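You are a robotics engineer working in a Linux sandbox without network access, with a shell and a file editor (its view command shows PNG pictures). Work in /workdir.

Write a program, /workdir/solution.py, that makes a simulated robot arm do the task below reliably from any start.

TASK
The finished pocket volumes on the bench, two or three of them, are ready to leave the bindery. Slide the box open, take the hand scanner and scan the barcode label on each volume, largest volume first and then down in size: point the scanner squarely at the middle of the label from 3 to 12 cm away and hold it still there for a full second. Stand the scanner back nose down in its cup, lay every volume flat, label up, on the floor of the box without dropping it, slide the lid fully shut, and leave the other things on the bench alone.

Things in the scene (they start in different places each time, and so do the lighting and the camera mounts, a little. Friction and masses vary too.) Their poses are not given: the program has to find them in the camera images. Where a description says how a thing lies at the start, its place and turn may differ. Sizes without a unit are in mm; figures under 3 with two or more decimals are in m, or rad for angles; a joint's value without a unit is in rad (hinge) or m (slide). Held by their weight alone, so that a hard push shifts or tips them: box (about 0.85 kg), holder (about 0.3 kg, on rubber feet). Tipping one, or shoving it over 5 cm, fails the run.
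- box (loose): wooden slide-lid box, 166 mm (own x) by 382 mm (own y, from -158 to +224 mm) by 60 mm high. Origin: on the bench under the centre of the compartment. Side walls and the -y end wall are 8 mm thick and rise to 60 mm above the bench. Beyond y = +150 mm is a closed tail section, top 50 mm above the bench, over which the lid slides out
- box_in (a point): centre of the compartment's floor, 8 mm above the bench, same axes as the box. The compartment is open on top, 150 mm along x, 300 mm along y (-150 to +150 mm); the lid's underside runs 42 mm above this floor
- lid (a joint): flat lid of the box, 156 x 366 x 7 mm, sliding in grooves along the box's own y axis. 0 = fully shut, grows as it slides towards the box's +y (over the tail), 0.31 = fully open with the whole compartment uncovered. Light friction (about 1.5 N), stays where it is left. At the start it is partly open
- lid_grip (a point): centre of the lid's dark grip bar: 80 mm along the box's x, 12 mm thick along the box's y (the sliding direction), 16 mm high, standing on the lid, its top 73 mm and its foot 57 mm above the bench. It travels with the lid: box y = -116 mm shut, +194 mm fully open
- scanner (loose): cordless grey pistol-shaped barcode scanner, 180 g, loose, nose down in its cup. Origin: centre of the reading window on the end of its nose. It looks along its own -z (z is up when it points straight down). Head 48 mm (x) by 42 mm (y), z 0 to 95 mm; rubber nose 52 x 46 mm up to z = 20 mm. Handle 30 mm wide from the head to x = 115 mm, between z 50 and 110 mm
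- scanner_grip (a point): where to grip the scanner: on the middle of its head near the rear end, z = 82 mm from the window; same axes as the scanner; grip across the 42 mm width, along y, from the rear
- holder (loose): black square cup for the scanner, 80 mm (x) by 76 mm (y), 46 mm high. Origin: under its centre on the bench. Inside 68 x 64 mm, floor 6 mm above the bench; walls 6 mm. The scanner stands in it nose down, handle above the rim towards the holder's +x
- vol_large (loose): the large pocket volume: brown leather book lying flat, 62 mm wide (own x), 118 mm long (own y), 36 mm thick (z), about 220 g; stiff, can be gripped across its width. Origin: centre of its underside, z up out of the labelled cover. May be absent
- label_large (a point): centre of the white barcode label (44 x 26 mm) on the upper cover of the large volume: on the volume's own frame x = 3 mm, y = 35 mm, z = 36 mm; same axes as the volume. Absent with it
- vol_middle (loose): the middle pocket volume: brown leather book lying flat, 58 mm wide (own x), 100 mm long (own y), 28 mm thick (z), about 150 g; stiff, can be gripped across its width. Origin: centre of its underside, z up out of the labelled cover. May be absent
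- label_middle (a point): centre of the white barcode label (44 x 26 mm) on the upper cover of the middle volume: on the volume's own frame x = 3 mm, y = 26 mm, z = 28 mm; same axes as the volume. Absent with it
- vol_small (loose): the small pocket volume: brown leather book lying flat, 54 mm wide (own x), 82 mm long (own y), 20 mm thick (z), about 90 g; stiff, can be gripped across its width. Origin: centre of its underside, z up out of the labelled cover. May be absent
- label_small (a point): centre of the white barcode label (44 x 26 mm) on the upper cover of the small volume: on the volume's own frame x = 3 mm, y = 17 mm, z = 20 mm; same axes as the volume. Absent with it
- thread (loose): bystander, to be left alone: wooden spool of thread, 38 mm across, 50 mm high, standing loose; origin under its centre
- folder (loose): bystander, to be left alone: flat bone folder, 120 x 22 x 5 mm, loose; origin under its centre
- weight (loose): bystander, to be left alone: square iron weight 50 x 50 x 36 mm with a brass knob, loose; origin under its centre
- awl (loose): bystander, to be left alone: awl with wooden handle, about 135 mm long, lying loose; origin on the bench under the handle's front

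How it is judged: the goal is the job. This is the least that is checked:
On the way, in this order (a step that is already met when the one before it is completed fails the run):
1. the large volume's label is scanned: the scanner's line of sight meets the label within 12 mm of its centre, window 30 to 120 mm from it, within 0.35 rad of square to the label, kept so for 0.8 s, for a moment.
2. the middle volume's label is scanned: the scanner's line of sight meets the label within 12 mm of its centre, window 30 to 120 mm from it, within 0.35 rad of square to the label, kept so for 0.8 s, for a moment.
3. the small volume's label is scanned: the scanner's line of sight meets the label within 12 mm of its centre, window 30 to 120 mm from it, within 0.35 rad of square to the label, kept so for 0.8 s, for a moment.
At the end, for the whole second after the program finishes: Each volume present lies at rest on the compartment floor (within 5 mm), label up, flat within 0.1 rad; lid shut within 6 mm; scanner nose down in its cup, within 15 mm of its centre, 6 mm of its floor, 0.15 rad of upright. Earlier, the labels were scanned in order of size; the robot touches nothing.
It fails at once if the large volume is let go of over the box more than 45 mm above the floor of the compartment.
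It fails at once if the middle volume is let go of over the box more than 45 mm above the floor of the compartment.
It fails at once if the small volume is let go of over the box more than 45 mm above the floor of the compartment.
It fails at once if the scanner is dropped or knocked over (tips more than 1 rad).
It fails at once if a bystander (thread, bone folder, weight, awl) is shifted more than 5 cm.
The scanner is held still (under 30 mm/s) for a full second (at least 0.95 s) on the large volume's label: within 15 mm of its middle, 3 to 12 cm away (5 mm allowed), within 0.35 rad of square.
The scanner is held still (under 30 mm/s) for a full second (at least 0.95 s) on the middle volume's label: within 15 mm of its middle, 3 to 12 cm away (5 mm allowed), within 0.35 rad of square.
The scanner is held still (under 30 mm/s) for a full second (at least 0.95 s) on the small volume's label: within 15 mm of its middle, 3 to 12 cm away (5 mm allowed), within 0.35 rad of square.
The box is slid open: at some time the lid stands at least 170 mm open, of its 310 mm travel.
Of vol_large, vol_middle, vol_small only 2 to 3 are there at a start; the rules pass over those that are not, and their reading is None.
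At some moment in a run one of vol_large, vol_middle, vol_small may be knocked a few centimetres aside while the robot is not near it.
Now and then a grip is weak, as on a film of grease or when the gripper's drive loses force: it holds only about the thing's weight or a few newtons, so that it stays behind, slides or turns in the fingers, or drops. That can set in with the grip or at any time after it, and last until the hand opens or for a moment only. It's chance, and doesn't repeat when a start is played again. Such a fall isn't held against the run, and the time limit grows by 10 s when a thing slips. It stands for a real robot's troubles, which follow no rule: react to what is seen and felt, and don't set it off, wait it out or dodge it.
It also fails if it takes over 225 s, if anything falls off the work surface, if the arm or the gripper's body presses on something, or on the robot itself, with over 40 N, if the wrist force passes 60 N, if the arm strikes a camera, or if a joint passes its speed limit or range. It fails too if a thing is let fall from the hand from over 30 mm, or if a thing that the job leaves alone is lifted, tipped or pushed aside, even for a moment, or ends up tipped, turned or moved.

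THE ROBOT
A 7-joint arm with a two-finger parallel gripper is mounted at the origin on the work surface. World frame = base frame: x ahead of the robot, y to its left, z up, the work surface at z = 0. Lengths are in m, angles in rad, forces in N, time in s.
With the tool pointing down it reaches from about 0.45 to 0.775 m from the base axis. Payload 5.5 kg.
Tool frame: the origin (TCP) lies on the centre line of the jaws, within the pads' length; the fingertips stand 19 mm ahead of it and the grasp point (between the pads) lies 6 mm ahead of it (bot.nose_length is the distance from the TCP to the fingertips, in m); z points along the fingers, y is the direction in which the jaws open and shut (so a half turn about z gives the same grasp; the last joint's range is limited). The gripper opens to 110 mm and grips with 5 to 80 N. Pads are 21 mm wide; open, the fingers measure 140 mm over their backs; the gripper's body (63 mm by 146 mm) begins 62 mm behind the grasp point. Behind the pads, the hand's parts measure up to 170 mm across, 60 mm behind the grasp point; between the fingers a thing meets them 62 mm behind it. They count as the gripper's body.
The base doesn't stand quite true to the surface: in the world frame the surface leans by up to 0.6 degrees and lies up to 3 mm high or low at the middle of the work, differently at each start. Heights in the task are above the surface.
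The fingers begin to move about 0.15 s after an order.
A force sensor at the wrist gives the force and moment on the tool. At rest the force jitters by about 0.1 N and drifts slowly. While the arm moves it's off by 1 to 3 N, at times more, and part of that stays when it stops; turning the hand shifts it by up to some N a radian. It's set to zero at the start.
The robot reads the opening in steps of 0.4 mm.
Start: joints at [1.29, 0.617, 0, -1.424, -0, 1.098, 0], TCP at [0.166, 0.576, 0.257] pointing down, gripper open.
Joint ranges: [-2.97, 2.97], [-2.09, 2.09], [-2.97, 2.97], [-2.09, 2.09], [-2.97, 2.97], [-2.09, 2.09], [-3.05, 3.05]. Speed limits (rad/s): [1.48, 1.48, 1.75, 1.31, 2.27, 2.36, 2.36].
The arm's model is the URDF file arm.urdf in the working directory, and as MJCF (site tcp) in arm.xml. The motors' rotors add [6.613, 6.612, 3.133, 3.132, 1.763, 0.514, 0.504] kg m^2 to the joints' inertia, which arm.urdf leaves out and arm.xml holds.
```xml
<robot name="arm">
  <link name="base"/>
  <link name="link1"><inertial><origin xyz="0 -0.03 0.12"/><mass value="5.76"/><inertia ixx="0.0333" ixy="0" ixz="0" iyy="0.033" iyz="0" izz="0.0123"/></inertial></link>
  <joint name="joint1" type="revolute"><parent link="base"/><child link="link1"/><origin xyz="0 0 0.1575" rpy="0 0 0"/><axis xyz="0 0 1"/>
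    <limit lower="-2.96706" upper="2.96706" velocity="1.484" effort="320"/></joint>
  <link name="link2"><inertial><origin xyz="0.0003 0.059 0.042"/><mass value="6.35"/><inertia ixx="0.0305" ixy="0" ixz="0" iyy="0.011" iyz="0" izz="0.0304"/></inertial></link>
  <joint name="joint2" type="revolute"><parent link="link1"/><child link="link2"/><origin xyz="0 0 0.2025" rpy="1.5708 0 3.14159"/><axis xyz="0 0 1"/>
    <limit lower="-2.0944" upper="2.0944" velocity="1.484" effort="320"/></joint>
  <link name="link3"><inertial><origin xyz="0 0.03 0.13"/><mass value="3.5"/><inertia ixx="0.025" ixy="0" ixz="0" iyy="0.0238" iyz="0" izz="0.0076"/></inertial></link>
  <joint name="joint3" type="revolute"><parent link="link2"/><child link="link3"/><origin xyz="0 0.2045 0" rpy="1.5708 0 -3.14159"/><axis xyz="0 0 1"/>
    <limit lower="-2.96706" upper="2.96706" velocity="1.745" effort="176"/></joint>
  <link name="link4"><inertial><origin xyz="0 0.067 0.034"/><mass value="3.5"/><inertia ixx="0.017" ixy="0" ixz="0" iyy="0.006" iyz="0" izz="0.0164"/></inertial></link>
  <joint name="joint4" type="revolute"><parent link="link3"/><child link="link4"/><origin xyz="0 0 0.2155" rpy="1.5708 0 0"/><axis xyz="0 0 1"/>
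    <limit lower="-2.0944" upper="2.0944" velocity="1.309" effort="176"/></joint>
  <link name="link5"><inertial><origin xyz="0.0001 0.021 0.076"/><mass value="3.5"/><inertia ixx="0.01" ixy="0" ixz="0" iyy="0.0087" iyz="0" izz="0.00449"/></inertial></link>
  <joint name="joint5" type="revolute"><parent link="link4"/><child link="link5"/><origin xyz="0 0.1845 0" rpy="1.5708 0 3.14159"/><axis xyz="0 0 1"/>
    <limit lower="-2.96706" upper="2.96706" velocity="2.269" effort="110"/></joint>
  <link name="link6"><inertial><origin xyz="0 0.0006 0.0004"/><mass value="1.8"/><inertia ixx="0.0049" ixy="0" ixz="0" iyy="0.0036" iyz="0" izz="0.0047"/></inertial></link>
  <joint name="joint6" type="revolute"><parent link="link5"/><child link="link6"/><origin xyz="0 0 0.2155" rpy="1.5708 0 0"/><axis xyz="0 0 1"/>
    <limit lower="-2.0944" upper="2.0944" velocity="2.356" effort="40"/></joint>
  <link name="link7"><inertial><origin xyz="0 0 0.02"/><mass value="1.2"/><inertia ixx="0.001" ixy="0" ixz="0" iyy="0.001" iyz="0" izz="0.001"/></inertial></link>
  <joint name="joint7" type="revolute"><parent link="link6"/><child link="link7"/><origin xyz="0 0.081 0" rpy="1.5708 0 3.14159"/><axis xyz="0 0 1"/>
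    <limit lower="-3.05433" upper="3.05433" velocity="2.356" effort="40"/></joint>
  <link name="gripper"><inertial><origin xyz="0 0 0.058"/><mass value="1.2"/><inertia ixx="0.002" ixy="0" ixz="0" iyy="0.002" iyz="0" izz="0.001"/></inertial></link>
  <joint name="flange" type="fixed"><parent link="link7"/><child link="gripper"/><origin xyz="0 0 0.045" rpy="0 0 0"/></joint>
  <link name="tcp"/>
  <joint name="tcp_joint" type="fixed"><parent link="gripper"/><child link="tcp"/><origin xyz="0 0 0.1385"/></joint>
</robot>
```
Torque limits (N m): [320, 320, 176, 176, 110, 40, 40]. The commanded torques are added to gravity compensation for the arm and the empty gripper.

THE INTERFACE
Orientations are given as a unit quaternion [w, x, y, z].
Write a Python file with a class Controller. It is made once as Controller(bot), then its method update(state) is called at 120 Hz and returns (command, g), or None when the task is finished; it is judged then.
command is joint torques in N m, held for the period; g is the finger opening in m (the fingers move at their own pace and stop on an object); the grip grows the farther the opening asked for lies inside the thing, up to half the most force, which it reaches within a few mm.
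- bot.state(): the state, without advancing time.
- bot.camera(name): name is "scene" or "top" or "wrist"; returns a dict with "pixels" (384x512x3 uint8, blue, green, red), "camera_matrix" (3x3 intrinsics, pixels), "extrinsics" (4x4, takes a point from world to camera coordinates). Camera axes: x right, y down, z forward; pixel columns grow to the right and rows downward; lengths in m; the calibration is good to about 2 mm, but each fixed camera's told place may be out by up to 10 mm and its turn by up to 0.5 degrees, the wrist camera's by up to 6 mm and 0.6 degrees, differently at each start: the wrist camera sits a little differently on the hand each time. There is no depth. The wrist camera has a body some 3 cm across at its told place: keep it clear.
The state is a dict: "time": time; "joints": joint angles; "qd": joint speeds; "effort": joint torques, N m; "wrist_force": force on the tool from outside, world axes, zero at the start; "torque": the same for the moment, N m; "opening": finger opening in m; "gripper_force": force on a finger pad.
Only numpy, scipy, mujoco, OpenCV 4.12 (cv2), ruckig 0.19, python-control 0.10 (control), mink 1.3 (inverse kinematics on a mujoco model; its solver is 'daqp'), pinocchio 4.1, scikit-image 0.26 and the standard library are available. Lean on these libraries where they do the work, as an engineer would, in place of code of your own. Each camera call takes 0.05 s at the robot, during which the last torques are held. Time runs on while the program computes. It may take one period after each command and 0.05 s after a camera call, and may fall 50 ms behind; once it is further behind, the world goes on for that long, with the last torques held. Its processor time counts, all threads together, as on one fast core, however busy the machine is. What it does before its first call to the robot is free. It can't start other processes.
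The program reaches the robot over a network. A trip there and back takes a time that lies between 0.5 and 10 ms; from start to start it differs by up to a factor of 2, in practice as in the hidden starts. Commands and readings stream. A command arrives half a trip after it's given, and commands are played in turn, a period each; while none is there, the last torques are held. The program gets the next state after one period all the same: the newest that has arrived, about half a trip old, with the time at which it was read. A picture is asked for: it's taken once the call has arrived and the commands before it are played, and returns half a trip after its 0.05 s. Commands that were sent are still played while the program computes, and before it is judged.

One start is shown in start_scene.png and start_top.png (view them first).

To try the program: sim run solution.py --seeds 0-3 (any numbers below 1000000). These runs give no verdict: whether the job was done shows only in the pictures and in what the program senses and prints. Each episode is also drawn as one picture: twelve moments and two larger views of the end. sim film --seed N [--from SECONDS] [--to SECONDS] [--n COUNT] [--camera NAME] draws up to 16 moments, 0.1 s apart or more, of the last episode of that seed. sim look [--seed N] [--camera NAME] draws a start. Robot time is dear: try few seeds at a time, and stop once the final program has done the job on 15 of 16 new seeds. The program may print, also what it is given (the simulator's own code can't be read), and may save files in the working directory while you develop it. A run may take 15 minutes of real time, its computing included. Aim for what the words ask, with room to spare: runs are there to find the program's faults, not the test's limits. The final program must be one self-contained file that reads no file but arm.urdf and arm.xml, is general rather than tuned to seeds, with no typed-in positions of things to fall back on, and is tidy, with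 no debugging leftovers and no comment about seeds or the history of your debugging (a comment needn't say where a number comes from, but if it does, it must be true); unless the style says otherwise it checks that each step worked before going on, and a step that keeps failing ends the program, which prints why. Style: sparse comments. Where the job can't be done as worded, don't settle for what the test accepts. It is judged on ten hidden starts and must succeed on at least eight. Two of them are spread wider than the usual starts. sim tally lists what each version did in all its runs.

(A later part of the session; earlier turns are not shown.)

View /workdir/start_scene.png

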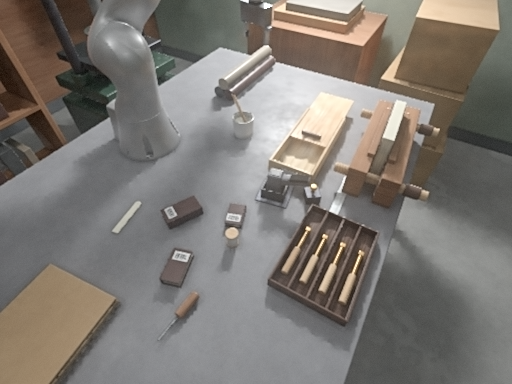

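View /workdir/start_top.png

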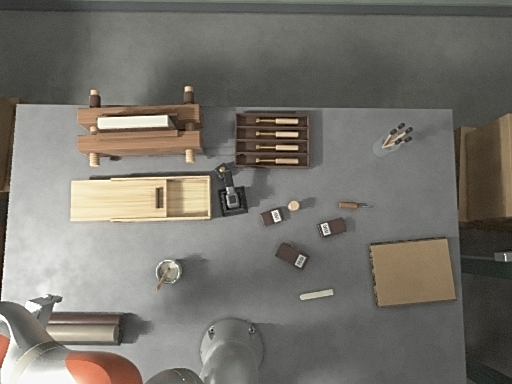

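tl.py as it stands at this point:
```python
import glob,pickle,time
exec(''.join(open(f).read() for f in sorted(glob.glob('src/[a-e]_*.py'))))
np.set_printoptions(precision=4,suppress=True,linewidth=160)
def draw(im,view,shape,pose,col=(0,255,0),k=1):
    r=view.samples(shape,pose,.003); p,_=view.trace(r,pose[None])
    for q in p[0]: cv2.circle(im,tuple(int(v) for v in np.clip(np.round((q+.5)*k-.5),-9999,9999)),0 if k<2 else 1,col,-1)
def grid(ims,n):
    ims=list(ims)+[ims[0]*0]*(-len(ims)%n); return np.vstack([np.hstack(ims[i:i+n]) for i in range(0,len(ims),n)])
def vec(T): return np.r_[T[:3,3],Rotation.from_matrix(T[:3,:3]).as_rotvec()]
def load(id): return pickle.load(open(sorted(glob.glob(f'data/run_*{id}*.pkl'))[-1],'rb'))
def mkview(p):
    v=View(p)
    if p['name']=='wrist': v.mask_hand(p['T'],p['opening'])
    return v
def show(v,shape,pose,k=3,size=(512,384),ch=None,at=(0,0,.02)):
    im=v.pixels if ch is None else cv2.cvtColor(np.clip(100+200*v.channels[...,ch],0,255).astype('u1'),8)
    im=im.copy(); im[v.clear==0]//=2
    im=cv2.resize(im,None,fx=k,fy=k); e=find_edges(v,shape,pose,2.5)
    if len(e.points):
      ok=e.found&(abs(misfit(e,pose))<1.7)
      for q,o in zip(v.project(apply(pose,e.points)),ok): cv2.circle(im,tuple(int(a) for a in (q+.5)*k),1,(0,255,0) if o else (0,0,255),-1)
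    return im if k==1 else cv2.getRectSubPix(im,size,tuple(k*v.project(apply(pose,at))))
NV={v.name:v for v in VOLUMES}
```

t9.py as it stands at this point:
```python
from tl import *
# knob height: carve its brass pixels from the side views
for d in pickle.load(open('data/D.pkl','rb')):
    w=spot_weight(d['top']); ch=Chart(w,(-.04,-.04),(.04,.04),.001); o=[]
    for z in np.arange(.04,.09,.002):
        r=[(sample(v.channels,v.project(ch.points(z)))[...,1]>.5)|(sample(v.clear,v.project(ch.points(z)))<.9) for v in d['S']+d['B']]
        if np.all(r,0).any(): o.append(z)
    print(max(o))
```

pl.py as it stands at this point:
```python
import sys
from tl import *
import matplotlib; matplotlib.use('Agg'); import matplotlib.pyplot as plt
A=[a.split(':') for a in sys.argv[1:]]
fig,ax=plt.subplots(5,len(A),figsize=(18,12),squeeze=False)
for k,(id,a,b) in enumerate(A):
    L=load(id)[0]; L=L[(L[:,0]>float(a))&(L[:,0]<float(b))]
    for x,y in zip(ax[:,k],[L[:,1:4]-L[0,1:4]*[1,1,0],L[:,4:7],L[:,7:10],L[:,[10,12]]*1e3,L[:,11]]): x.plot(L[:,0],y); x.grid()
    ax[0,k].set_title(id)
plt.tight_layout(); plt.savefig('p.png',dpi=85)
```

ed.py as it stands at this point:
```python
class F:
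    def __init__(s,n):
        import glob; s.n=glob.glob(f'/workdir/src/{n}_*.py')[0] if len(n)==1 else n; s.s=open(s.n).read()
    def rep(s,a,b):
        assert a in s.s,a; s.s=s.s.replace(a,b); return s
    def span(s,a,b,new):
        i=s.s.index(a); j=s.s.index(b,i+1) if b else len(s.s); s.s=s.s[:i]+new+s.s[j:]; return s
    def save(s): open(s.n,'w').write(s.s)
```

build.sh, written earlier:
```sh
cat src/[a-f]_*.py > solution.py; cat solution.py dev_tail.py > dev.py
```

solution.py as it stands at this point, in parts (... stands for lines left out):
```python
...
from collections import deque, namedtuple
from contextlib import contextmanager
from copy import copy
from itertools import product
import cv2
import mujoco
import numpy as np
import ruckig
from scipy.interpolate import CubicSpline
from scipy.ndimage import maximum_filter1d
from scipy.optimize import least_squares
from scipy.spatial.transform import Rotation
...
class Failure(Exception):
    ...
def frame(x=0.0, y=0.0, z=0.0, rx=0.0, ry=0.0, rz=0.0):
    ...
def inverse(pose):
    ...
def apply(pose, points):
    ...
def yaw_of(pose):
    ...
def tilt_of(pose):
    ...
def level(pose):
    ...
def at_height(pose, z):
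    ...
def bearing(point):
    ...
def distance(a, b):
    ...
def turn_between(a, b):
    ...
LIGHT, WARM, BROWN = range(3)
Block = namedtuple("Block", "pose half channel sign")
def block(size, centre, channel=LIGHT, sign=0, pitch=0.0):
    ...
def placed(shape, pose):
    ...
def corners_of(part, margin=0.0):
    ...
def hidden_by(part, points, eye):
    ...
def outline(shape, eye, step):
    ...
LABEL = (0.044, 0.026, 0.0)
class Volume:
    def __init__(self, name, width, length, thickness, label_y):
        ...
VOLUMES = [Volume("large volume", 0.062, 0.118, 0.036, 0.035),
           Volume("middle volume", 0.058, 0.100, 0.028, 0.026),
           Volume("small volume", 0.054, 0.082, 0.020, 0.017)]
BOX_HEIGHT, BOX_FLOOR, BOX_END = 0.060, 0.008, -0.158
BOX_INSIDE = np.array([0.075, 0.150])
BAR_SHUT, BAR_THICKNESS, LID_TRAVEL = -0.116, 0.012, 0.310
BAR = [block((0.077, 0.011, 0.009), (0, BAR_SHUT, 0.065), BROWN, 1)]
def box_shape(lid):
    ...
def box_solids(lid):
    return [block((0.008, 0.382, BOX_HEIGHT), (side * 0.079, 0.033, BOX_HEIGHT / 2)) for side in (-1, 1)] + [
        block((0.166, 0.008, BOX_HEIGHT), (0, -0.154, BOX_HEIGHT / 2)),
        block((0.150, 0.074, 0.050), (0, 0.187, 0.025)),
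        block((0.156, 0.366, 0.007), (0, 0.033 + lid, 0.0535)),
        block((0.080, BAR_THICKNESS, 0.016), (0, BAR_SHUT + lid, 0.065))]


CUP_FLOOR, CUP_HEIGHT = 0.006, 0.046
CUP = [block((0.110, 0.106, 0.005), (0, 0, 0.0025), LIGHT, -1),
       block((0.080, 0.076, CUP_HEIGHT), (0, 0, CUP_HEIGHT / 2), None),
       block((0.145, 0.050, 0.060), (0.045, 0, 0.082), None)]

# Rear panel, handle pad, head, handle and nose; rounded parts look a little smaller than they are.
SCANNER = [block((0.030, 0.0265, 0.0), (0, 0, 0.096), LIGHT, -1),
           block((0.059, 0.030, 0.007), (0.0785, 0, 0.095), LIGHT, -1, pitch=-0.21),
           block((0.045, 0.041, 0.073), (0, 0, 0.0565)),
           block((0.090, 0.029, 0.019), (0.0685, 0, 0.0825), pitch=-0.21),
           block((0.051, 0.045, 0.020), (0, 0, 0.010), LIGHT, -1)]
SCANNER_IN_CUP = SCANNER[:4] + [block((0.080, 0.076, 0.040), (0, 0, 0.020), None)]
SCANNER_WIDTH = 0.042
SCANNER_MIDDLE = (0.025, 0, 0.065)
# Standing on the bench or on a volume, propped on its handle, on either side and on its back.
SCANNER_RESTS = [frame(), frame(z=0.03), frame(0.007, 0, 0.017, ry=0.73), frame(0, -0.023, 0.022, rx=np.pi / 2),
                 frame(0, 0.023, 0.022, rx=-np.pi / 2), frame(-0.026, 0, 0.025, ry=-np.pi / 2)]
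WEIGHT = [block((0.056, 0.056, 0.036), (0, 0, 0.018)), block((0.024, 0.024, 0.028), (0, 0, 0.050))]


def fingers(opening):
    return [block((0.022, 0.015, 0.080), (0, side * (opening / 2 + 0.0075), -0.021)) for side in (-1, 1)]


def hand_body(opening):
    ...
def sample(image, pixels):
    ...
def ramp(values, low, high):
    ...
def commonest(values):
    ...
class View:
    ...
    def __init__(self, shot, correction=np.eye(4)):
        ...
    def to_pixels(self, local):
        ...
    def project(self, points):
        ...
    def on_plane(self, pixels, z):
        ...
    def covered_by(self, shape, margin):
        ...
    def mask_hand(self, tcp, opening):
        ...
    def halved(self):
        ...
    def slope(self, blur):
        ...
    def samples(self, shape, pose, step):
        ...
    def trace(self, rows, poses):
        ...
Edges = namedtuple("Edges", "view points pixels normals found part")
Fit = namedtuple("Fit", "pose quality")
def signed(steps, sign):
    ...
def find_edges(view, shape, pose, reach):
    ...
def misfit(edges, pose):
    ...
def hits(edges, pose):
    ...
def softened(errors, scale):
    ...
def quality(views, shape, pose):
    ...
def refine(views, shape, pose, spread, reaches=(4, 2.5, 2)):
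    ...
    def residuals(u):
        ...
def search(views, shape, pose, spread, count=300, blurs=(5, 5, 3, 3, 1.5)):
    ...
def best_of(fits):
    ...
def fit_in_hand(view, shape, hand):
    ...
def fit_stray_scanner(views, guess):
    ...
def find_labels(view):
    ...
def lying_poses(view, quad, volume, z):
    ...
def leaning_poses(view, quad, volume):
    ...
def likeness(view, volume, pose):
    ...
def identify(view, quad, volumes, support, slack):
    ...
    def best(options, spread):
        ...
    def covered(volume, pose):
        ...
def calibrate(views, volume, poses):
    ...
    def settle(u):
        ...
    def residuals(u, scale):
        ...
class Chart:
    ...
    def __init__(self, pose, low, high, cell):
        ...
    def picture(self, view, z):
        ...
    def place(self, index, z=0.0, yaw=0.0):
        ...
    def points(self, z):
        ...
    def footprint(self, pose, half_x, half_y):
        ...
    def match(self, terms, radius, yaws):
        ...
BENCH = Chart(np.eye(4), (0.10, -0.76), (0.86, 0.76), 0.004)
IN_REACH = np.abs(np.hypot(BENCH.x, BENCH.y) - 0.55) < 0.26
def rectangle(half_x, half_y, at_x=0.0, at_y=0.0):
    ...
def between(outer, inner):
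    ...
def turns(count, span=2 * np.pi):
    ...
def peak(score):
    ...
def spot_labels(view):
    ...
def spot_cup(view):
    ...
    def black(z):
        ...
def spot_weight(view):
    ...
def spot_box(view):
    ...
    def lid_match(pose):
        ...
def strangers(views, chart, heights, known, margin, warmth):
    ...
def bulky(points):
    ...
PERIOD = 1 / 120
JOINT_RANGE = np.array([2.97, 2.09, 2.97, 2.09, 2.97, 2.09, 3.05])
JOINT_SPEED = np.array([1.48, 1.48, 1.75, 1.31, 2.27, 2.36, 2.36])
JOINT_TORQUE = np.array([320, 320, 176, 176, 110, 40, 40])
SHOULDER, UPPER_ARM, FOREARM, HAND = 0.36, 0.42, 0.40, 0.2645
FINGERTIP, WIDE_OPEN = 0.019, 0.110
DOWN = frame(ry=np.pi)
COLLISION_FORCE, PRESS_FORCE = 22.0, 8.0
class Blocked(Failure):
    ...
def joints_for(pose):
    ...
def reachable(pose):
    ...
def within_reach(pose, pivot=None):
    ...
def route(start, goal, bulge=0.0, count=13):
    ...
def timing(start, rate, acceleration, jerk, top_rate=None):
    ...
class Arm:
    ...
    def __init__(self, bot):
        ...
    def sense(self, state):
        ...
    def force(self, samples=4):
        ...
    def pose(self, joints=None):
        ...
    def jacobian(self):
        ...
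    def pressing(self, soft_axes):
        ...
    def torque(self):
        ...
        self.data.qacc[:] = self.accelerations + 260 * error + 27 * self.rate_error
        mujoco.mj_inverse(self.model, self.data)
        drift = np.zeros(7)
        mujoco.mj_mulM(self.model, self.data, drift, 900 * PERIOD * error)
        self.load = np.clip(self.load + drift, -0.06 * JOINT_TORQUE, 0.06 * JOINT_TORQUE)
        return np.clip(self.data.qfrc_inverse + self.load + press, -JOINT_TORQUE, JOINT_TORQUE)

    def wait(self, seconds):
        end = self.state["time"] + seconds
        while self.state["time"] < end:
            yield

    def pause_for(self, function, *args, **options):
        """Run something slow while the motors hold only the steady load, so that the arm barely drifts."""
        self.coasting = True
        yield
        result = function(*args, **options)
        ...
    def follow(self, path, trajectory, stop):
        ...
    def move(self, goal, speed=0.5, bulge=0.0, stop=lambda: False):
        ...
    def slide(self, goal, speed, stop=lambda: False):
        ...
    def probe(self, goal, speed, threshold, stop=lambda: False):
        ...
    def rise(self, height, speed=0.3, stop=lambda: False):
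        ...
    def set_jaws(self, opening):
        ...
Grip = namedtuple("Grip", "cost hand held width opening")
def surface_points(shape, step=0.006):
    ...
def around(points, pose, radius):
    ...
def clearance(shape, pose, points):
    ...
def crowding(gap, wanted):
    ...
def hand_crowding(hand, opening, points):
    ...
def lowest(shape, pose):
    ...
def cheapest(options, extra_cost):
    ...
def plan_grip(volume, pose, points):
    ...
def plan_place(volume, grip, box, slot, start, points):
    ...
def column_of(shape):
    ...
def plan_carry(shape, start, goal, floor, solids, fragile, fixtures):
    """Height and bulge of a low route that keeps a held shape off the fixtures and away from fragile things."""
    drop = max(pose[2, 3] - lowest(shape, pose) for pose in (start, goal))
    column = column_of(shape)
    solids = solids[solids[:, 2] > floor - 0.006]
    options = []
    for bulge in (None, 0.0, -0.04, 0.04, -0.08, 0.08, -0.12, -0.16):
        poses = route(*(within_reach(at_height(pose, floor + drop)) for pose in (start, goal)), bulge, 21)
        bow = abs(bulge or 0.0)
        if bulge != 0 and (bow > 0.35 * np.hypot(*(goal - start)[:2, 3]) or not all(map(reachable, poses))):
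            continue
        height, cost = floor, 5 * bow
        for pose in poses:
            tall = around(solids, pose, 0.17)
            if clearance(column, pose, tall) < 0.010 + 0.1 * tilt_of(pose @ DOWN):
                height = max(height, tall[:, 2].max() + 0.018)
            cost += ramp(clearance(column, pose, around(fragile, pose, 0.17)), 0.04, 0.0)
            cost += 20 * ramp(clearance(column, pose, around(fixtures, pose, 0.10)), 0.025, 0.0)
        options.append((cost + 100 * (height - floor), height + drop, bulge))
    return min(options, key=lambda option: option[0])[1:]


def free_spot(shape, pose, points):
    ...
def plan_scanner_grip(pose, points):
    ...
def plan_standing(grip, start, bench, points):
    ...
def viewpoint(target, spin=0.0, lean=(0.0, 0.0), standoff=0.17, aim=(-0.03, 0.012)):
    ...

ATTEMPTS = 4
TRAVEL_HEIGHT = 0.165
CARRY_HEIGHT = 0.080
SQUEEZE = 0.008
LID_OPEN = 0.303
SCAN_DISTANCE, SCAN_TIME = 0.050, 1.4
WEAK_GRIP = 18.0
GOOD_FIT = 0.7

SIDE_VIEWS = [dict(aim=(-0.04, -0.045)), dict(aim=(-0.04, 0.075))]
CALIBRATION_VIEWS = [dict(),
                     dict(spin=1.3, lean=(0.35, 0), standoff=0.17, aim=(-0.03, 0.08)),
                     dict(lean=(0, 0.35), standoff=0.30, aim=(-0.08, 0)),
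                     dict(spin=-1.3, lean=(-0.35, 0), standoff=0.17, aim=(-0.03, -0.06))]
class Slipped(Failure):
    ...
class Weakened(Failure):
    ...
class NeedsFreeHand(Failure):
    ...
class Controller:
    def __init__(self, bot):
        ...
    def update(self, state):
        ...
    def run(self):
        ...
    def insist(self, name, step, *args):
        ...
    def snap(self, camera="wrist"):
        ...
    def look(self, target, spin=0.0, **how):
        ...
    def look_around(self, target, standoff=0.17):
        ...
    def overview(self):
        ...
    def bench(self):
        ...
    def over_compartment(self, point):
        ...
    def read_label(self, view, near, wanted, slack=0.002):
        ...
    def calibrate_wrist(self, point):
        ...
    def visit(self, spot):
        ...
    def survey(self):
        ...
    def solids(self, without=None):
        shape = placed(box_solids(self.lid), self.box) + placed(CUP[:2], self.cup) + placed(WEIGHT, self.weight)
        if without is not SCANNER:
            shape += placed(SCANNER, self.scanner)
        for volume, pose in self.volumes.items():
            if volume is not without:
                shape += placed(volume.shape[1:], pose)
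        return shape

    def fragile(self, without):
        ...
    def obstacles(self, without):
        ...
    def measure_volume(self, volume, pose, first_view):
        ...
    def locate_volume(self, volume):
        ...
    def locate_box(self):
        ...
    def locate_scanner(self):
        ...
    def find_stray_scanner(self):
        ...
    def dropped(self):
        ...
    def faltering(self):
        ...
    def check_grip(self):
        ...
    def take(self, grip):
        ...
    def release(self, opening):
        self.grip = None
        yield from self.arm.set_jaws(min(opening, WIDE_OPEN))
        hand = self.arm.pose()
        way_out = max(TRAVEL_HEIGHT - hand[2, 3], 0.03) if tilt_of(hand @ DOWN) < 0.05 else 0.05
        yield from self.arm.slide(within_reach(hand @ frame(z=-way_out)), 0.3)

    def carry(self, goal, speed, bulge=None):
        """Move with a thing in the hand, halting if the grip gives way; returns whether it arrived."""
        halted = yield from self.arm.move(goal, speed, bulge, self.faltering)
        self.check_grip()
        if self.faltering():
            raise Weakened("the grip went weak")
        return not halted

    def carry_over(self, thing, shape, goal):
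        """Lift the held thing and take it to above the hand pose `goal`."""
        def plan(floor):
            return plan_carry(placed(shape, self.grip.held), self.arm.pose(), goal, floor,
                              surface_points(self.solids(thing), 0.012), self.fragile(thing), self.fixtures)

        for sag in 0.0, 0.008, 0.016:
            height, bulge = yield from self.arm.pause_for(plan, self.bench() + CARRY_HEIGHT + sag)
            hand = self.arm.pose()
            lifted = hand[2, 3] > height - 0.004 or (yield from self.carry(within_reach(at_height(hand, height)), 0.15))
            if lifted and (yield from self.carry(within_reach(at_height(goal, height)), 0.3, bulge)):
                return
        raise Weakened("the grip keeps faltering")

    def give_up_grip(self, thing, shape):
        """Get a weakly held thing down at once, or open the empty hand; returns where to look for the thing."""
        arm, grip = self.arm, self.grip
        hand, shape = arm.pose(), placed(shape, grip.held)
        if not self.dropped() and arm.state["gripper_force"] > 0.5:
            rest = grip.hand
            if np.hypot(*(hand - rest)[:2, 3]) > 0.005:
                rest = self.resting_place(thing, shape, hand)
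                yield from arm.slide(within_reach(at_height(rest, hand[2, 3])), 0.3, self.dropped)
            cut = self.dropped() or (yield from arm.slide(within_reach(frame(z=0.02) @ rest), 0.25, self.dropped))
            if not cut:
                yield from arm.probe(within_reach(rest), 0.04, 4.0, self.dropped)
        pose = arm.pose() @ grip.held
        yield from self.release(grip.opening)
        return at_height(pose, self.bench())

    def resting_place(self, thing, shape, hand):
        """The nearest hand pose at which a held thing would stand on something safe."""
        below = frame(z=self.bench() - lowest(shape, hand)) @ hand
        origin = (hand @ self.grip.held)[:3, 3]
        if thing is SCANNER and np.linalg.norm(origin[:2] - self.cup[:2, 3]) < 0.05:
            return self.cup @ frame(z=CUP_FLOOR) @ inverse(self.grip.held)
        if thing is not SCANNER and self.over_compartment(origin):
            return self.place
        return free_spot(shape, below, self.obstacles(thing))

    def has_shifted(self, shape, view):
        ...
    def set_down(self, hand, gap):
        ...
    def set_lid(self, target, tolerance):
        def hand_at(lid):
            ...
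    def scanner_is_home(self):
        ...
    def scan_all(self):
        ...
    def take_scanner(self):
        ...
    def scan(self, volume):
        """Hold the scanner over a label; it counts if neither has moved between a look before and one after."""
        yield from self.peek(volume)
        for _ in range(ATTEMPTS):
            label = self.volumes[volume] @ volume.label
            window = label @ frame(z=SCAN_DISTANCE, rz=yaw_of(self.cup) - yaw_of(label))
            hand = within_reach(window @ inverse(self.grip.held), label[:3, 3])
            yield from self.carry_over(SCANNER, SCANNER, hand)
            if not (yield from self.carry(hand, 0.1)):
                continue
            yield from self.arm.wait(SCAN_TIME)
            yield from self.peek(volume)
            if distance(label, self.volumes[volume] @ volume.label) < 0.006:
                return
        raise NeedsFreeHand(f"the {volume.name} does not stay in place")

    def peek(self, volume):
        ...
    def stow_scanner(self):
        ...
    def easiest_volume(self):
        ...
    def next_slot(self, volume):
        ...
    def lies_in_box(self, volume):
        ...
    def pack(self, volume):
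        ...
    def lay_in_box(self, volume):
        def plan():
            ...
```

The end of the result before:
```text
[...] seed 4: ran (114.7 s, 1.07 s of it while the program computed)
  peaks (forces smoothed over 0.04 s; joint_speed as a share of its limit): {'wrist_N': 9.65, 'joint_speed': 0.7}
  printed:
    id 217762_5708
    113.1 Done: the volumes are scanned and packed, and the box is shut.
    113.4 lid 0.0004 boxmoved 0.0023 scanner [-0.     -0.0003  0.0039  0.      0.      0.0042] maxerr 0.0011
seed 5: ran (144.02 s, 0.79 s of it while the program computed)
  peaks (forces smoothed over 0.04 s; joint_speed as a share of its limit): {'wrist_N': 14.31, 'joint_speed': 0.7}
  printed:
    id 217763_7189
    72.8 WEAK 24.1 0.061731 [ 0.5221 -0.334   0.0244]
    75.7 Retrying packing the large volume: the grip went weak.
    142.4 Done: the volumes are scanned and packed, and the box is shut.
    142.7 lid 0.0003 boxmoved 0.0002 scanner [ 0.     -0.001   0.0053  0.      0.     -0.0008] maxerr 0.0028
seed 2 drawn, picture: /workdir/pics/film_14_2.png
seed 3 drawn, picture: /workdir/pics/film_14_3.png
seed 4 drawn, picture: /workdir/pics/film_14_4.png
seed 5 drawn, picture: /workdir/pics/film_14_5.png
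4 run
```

```bash
cd /workdir; cat > t9.py <<'EOF'
from tl import *
for d in pickle.load(open('data/D.pkl','rb')):
    w=spot_weight(d['top']); obs=[]
    for v in d['S']+d['B']:
        m=((v.channels[...,1]>.5)&(v.channels[...,2]<-.05)).astype('u1'); m=cv2.morphologyEx(m,cv2.MORPH_CLOSE,np.ones((5,5))); c=v.project(apply(w,(0,0,.055)))
        if not(25<c[0]<487 and 25<c[1]<240): continue
        D=cv2.distanceTransform(m,cv2.DIST_L2,5); yy,xx=np.mgrid[:384,:512]; D[np.hypot(xx-c[0],yy-c[1])>26]=0; i=np.unravel_index(D.argmax(),D.shape); obs.append((v,np.array(i[::-1]),D.max()))
    r=least_squares(lambda p:np.concatenate([v.project(p)-q for v,q,_ in obs]),apply(w,(0,0,.05)),loss='soft_l1')
    print(r.x,r.fun.round(0),np.array([R*apply(inverse(v.pose),r.x)[2]/358 for v,_,R in obs]))
EOF
python t9.py; python pl.py 217762_7125:22:32 217762_7125:118:130 7189:71:78 217762_5708:100:112; awk '{printf "%s %s; ",$1,$2}' data/run_217762_7215.txt
```

View /workdir/pics/film_14_5.png

View /workdir/p.png

```text
[0.6786 0.0506 0.0593] [ 0. -0.  1.  1.  2. -0. -0. -0.] [0.0121 0.0123 0.0097 0.0125]
[ 0.5902 -0.1     0.0547] [ 0. -0.  0.  0. -1.  0. -0.  0.  0. -0. -1.  1.  0. -1.] [0.0106 0.0116 0.0121 0.0118 0.012  0.0093 0.0116]
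[0.6669 0.0818 0.0575] [-1.  1.  0. -0.  0.  0. -0.  3.  1. -0. -0. -0.] [0.0095 0.0117 0.0114 0.0071 0.0112 0.0118]
0.2 snap; 4.1 snap; 4.1 identify; 6.2 snap; 6.2 identify; 8.3 snap; 8.3 identify; 10.5 snap; 10.5 identify; 10.6 calibrate; 12.6 snap; 12.6 identify; 13.8 snap; 15.4 snap; 15.4 identify; 16.7 snap; 18.3 snap; 18.3 identify; 19.6 snap; 21.6 snap; 22.8 snap; 22.9 search; 23.1 search; 31.9 snap; 33.3 snap; 33.3 search; 33.5 search; 35.4 snap; 36.6 snap; 36.6 search; 36.7 search; 36.8 plan_scanner_grip; 40.1 plan_carry; 43.0 snap; 43.0 fit_in_hand; 43.1 identify; 43.1 plan_carry; 45.7 plan_carry; 46.7 snap; 46.8 fit_in_hand; 46.8 identify; 46.9 plan_carry; 49.3 snap; 49.3 fit_in_hand; 49.4 identify; 49.5 plan_carry; 52.1 plan_carry; 53.4 snap; 53.4 fit_in_hand; 53.4 identify; 53.5 plan_carry; 55.4 snap; 55.4 fit_in_hand; 55.5 identify; 55.5 plan_carry; 58.4 plan_carry; 59.9 snap; 59.9 fit_in_hand; 60.0 identify; 60.1 plan_carry; 62.7 snap; 62.7 fit_in_hand; 65.1 release; 67.5 snap; 68.6 snap; 68.7 search; 68.8 search; 69.0 plan_grip; 70.8 snap; 70.8 identify; 72.1 snap; 72.4 plan_grip; 76.9 plan_place; 77.0 plan_carry; 80.9 snap; 80.9 fit_in_hand; 83.2 release; 87.1 snap; 87.1 identify; 88.3 snap; 88.5 plan_grip; 90.5 snap; 90.5 identify; 91.7 snap; 92.0 plan_grip; 96.0 plan_place; 96.0 plan_carry; 100.1 snap; 100.1 fit_in_hand; 102.3 release; 104.6 snap; 104.6 identify; 105.8 snap; 106.0 plan_grip; 107.6 snap; 107.6 identify; 108.8 snap; 109.1 plan_grip; 112.6 plan_place; 112.7 plan_carry; 115.6 snap; 115.6 fit_in_hand; 117.8 release; 120.7 snap; 120.7 identify; 121.9 snap; 123.2 snap; 124.6 snap; 124.6 search; 124.8 search; 134.6 snap; 135.8 snap; 135.8 search; 136.1 search; 136.1 Done:; 136.4 lid; 136.4 middle; 136.4 small; 136.4 large;
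```

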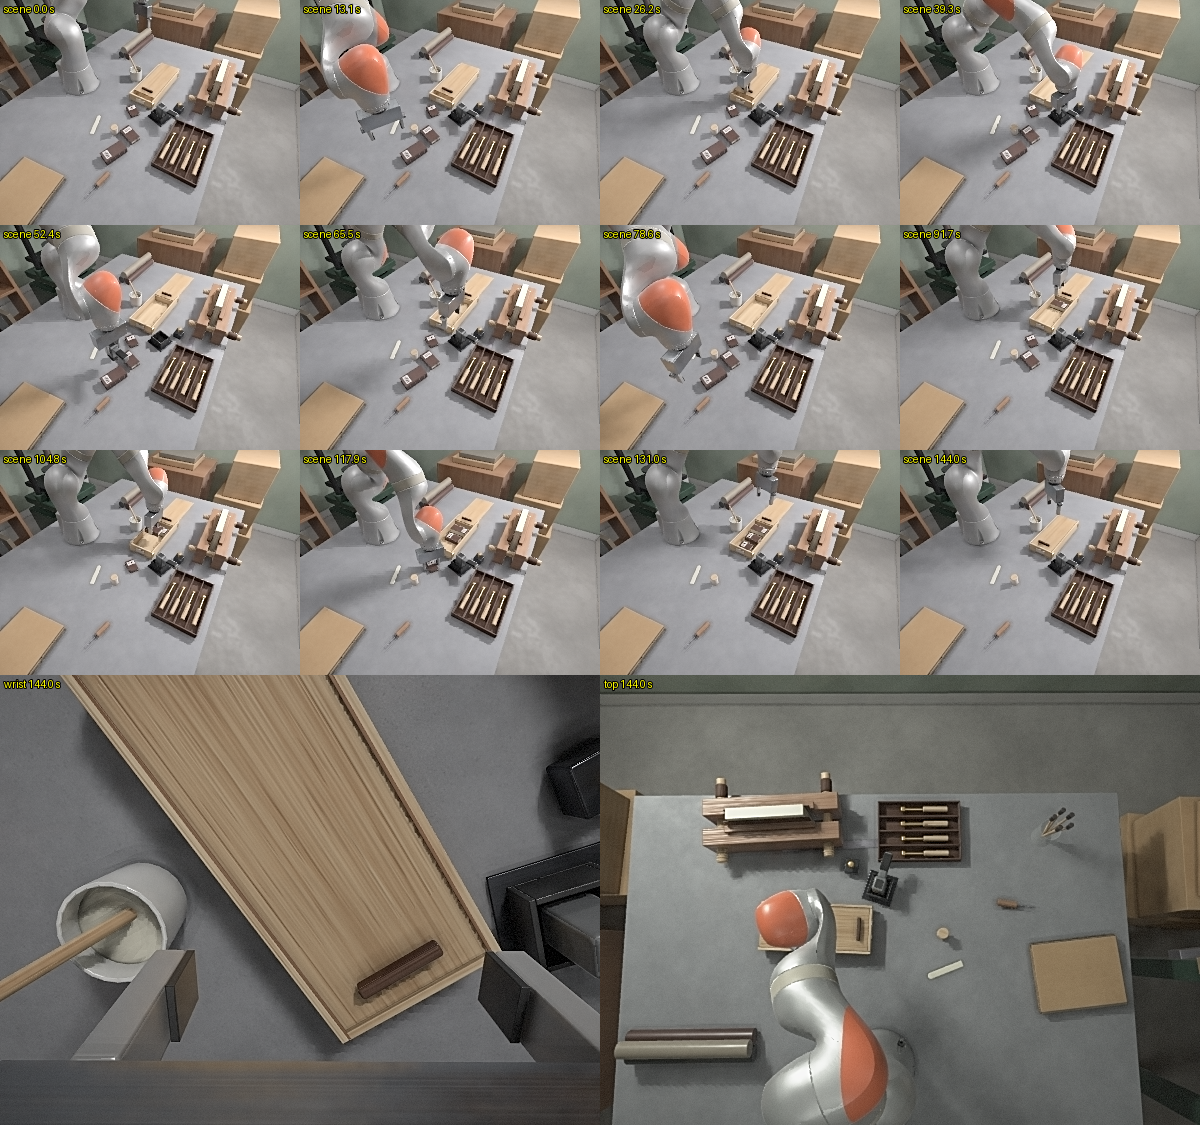

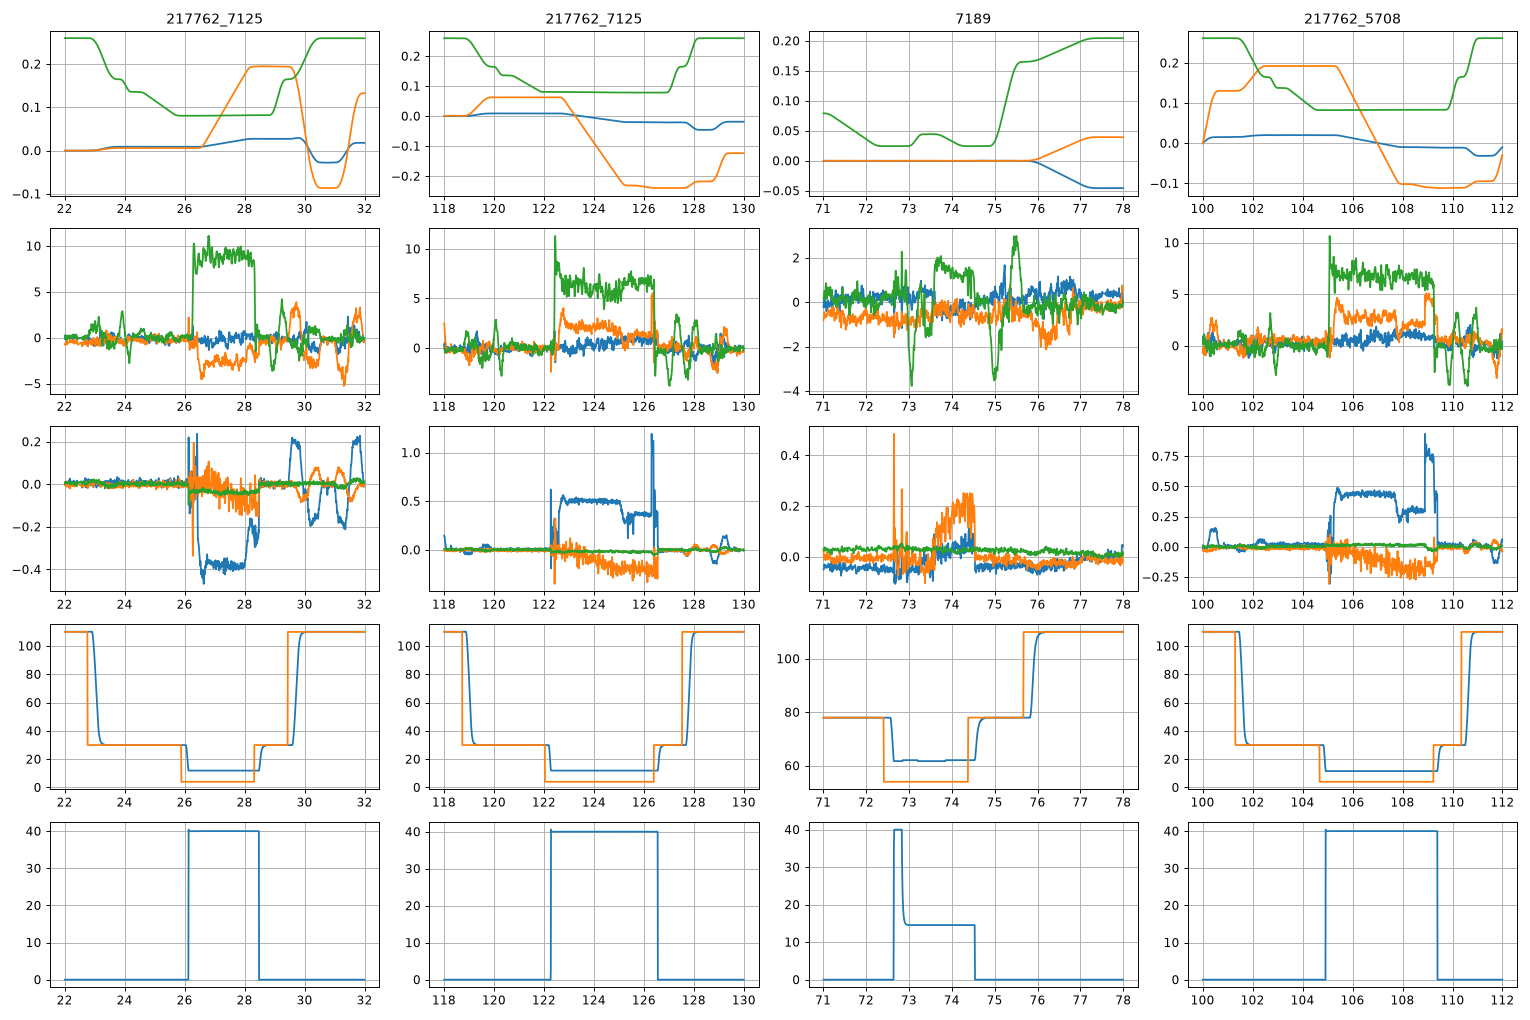

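```bash
cd /workdir; python - <<'EOF'
from ed import F
F('b').rep("block((0.024, 0.024, 0.028), (0, 0, 0.050))","block((0.028, 0.028, 0.034), (0, 0, 0.053))").save()
F('e').rep("floor - 0.006]","floor - 0.014]").save()
F('d').rep('''    def wait(self, seconds):
        end = self.state["time"] + seconds
        while self.state["time"] < end:
            yield
''','''    def wait(self, seconds, stop=lambda: False):
        """Hold still; returns whether `stop` cut the wait short."""
        end = self.state["time"] + seconds
        while self.state["time"] < end:
            if stop():
                return True
            yield
        return False
''').save()
f=F('f')
f.rep("WEAK_GRIP = 18.0","WEAK_GRIP = 28.0")
f.span("    def carry(self","    def carry_over",'''    def carry(self, goal, speed, bulge=None):
        return (yield from self.holding(self.arm.move(goal, speed, bulge, self.faltering)))

    def holding(self, motion):
        """Run a motion that halts when the grip falters; returns whether it was completed."""
        halted = yield from motion
        self.check_grip()
        if self.faltering():
            raise Weakened("the grip went weak")
        return not halted

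''')
f.rep('''            if not (yield from self.carry(hand, 0.1)):
                continue
            yield from self.arm.wait(SCAN_TIME)
            yield from self.peek(volume)
            if distance(''','''            held_still = ((yield from self.carry(hand, 0.1))
                          and (yield from self.holding(self.arm.wait(SCAN_TIME, self.faltering))))
            yield from self.peek(volume)
            if held_still and distance(''')
f.span("            cut = self.dropped() or","    def resting_place",'''            low = within_reach(at_height(rest, min(hand[2, 3], rest[2, 3] + 0.02)))
            if not (self.dropped() or (yield from arm.slide(low, 0.25, self.dropped))):
                yield from arm.probe(within_reach(rest), 0.04, 4.0, self.dropped)
        pose = arm.pose() @ grip.held
        if arm.state["gripper_force"] < 0.5:
            pose = at_height(pose, self.bench())
        yield from self.release(grip.width + 0.012)
        return pose

''')
f.rep('''        if thing is not SCANNER and self.over_comp''','''        for volume, pose in self.volumes.items():
            if thing is SCANNER and np.linalg.norm(origin[:2] - (pose @ volume.label)[:2, 3]) < 0.012:
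                return frame(z=volume.thickness) @ below
        if thing is not SCANNER and self.over_comp''')
f.save()
EOF
cat > inj_tail.py <<'EOF'

ATTEMPTS=12
_D=Controller
class Controller(_D):
    n=0; t_drop=None; g=None
    rng=np.random.default_rng()
    def run(s):
        try:
            yield from s.insist('survey',s.survey)
            if MODE=='s':
                s.box_start=s.box; s.unscanned*=3
                yield from s.insist('scan',s.scan_all)
            else:
                yield from s.insist('open',s.set_lid,LID_OPEN,.012)
                while len(s.packed)<len(s.volumes):
                    v=yield from s.easiest_volume(); s.n=0
                    yield from s.insist(v.name,s.pack,v)
            print('Done')
        except Failure as e: print('Stopped',e)
    def update(s,st):
        r=super().update(st)
        if r is None: return r
        if st['time']>215: s.job=iter(())
        if not s.grip: s.t_drop=None
        elif s.grip.held is not None and s.t_drop is None:
            s.t_drop=1e9
            if MODE=='s' and s.n>=5: s.unscanned[1:]=[]
            if s.n<(5 if MODE=='s' else 2) and (MODE=='v' or turn_between(s.grip.held,DOWN)<.2):
                s.n+=1; s.t_drop=st['time']+(s.rng.uniform(1,6) if MODE=='s' else s.rng.uniform(1.2,3.4)); print('inject at %.1f'%s.t_drop)
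        if s.t_drop and 0<st['time']-s.t_drop<.16: return r[0],s.grip.width+.003
        return r
EOF
cat >> build.sh <<'EOF'
for m in s v; do (cat dev.py; echo "MODE='$m'"; cat inj_tail.py) > inj_$m.py; done
EOF
sh build.sh; sim run inj_s.py --seeds 6-7; sim run inj_v.py --seeds 8,10
```

```text
seed 6: ran (216.32 s, 28.88 s of it while the program computed)
  peaks (forces smoothed over 0.04 s; joint_speed as a share of its limit): {'wrist_N': 7.67, 'joint_speed': 0.7}
  printed:
    id 217916_3121
    17.2 Retrying survey: two views of the large volume disagree.
    33.4 inject at 35.9
    36.1 WEAK 0.0 0.042237 [ 0.5049 -0.1318  0.1631]
    36.9 Retrying scan: the grip went weak.
    49.1 WEAK 23.8 0.041876 [ 0.5771 -0.0821  0.1669]
    65.0 inject at 69.5
    70.5 Retrying scan: the grip went weak.
    91.8 Retrying scan: the scanner's outline was not found.
    113.5 Retrying scan: the scanner's outline was not found.
    136.2 Retrying scan: the scanner's outline was not found.
    157.4 Retrying scan: the scanner's outline was not found.
    207.9 inject at 209.9
    210.0 WEAK 0.0 0.042237 [ 0.5339 -0.1695  0.1631]
    211.1 Retrying scan: the grip went weak.
    215.0 lid 0.1800 boxmoved 0.0000 scanner [-0.1105  0.0305  0.0006  0.      0.     -0.0788] maxerr 0.0038
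seed 7: stopped at 53.49 s: joint 1 passed its speed limit (53.49 s, 2.17 s of it while the program computed)
  peaks (forces smoothed over 0.04 s; joint_speed as a share of its limit): {'wrist_N': 42.15, 'joint_speed': 1.12}
  printed:
    id 217916_3620
    25.5 inject at 30.0
    30.2 WEAK 0.0 0.042237 [ 0.5378 -0.4813  0.1598]
    31.2 Retrying scan: the grip went weak.
    38.7 Retrying scan: no pose for the hand is within reach.
    45.6 Retrying scan: no pose for the hand is within reach.
    51.1 Retrying scan: no pose for the hand is within reach.
seed 6 drawn, picture: /workdir/pics/film_16_6.png
seed 7 drawn, picture: /workdir/pics/film_16_7.png
2 run
seed 8: ran (110.58 s, 0.89 s of it while the program computed)
  peaks (forces smoothed over 0.04 s; joint_speed as a share of its limit): {'wrist_N': 12.42, 'joint_speed': 0.7}
  printed:
    id 218038_4109
    41.0 inject at 43.3
    43.5 WEAK 0.0 0.062453 [0.5287 0.3059 0.1072]
    44.7 Retrying large volume: the grip went weak.
    55.8 inject at 58.6
    58.8 WEAK 0.0 0.058482 [0.5035 0.1001 0.1072]
    60.0 Retrying middle volume: the grip went weak.
    67.3 inject at 69.6
    69.8 WEAK 0.0 0.058482 [0.5424 0.2537 0.0914]
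    71.2 Retrying middle volume: it slipped out of the hand.
    80.8 inject at 83.0
    83.1 WEAK 0.0 0.05415 [ 0.4728 -0.0993  0.1072]
    84.3 Retrying small volume: the grip went weak.
    91.2 inject at 92.5
    92.7 WEAK 0.0 0.05415 [0.4956 0.0064 0.1072]
    93.9 Retrying small volume: the grip went weak.
    109.3 Done
    109.3 lid 0.3031 boxmoved 0.0004 scanner [ 0.     0.     0.006  0.     0.    -0.   ] maxerr 0.0008
seed 10: ran (216.32 s, 3.36 s of it while the program computed)
  peaks (forces smoothed over 0.04 s; joint_speed as a share of its limit): {'wrist_N': 9.86, 'joint_speed': 0.7}
  printed:
    id 218038_4483
    14.0 Retrying survey: two views of the middle volume disagree.
    49.8 inject at 52.2
    50.2 WEAK 22.7 0.062092 [ 0.5865 -0.2588  0.0294]
    52.3 Retrying large volume: the grip went weak.
    59.0 inject at 61.5
    59.1 WEAK 22.5 0.062092 [ 0.5863 -0.2588  0.027 ]
    61.1 Retrying large volume: the grip went weak.
    91.7 inject at 92.9
    93.1 WEAK 0.0 0.058482 [ 0.5325 -0.4126  0.1073]
    94.3 Retrying middle volume: the grip went weak.
    104.0 inject at 107.0
    107.2 WEAK 0.0 0.058482 [0.4273 0.0115 0.1073]
    108.4 Retrying middle volume: the grip went weak.
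    120.6 Retrying middle volume: the label of the middle volume is nowhere to be seen.
    133.1 Retrying middle volume: the label of the middle volume is nowhere to be seen.
    146.1 Retrying middle volume: the label of the middle volume is nowhere to be seen.
    158.6 Retrying middle volume: the label of the middle volume is nowhere to be seen.
    171.6 Retrying middle volume: the label of the middle volume is nowhere to be seen.
    184.1 Retrying middle volume: the label of the middle volume is nowhere to be seen.
    197.1 Retrying middle volume: the label of the middle volume is nowhere to be seen.
    209.6 Retrying middle volume: the label of the middle volume is nowhere to be seen.
    215.0 lid 0.3029 boxmoved 0.0002 scanner [ 0.    -0.     0.006  0.     0.     0.   ] maxerr 0.0008
seed 8 drawn, picture: /workdir/pics/film_18_8.png
seed 10 drawn, picture: /workdir/pics/film_18_10.png
2 run
```

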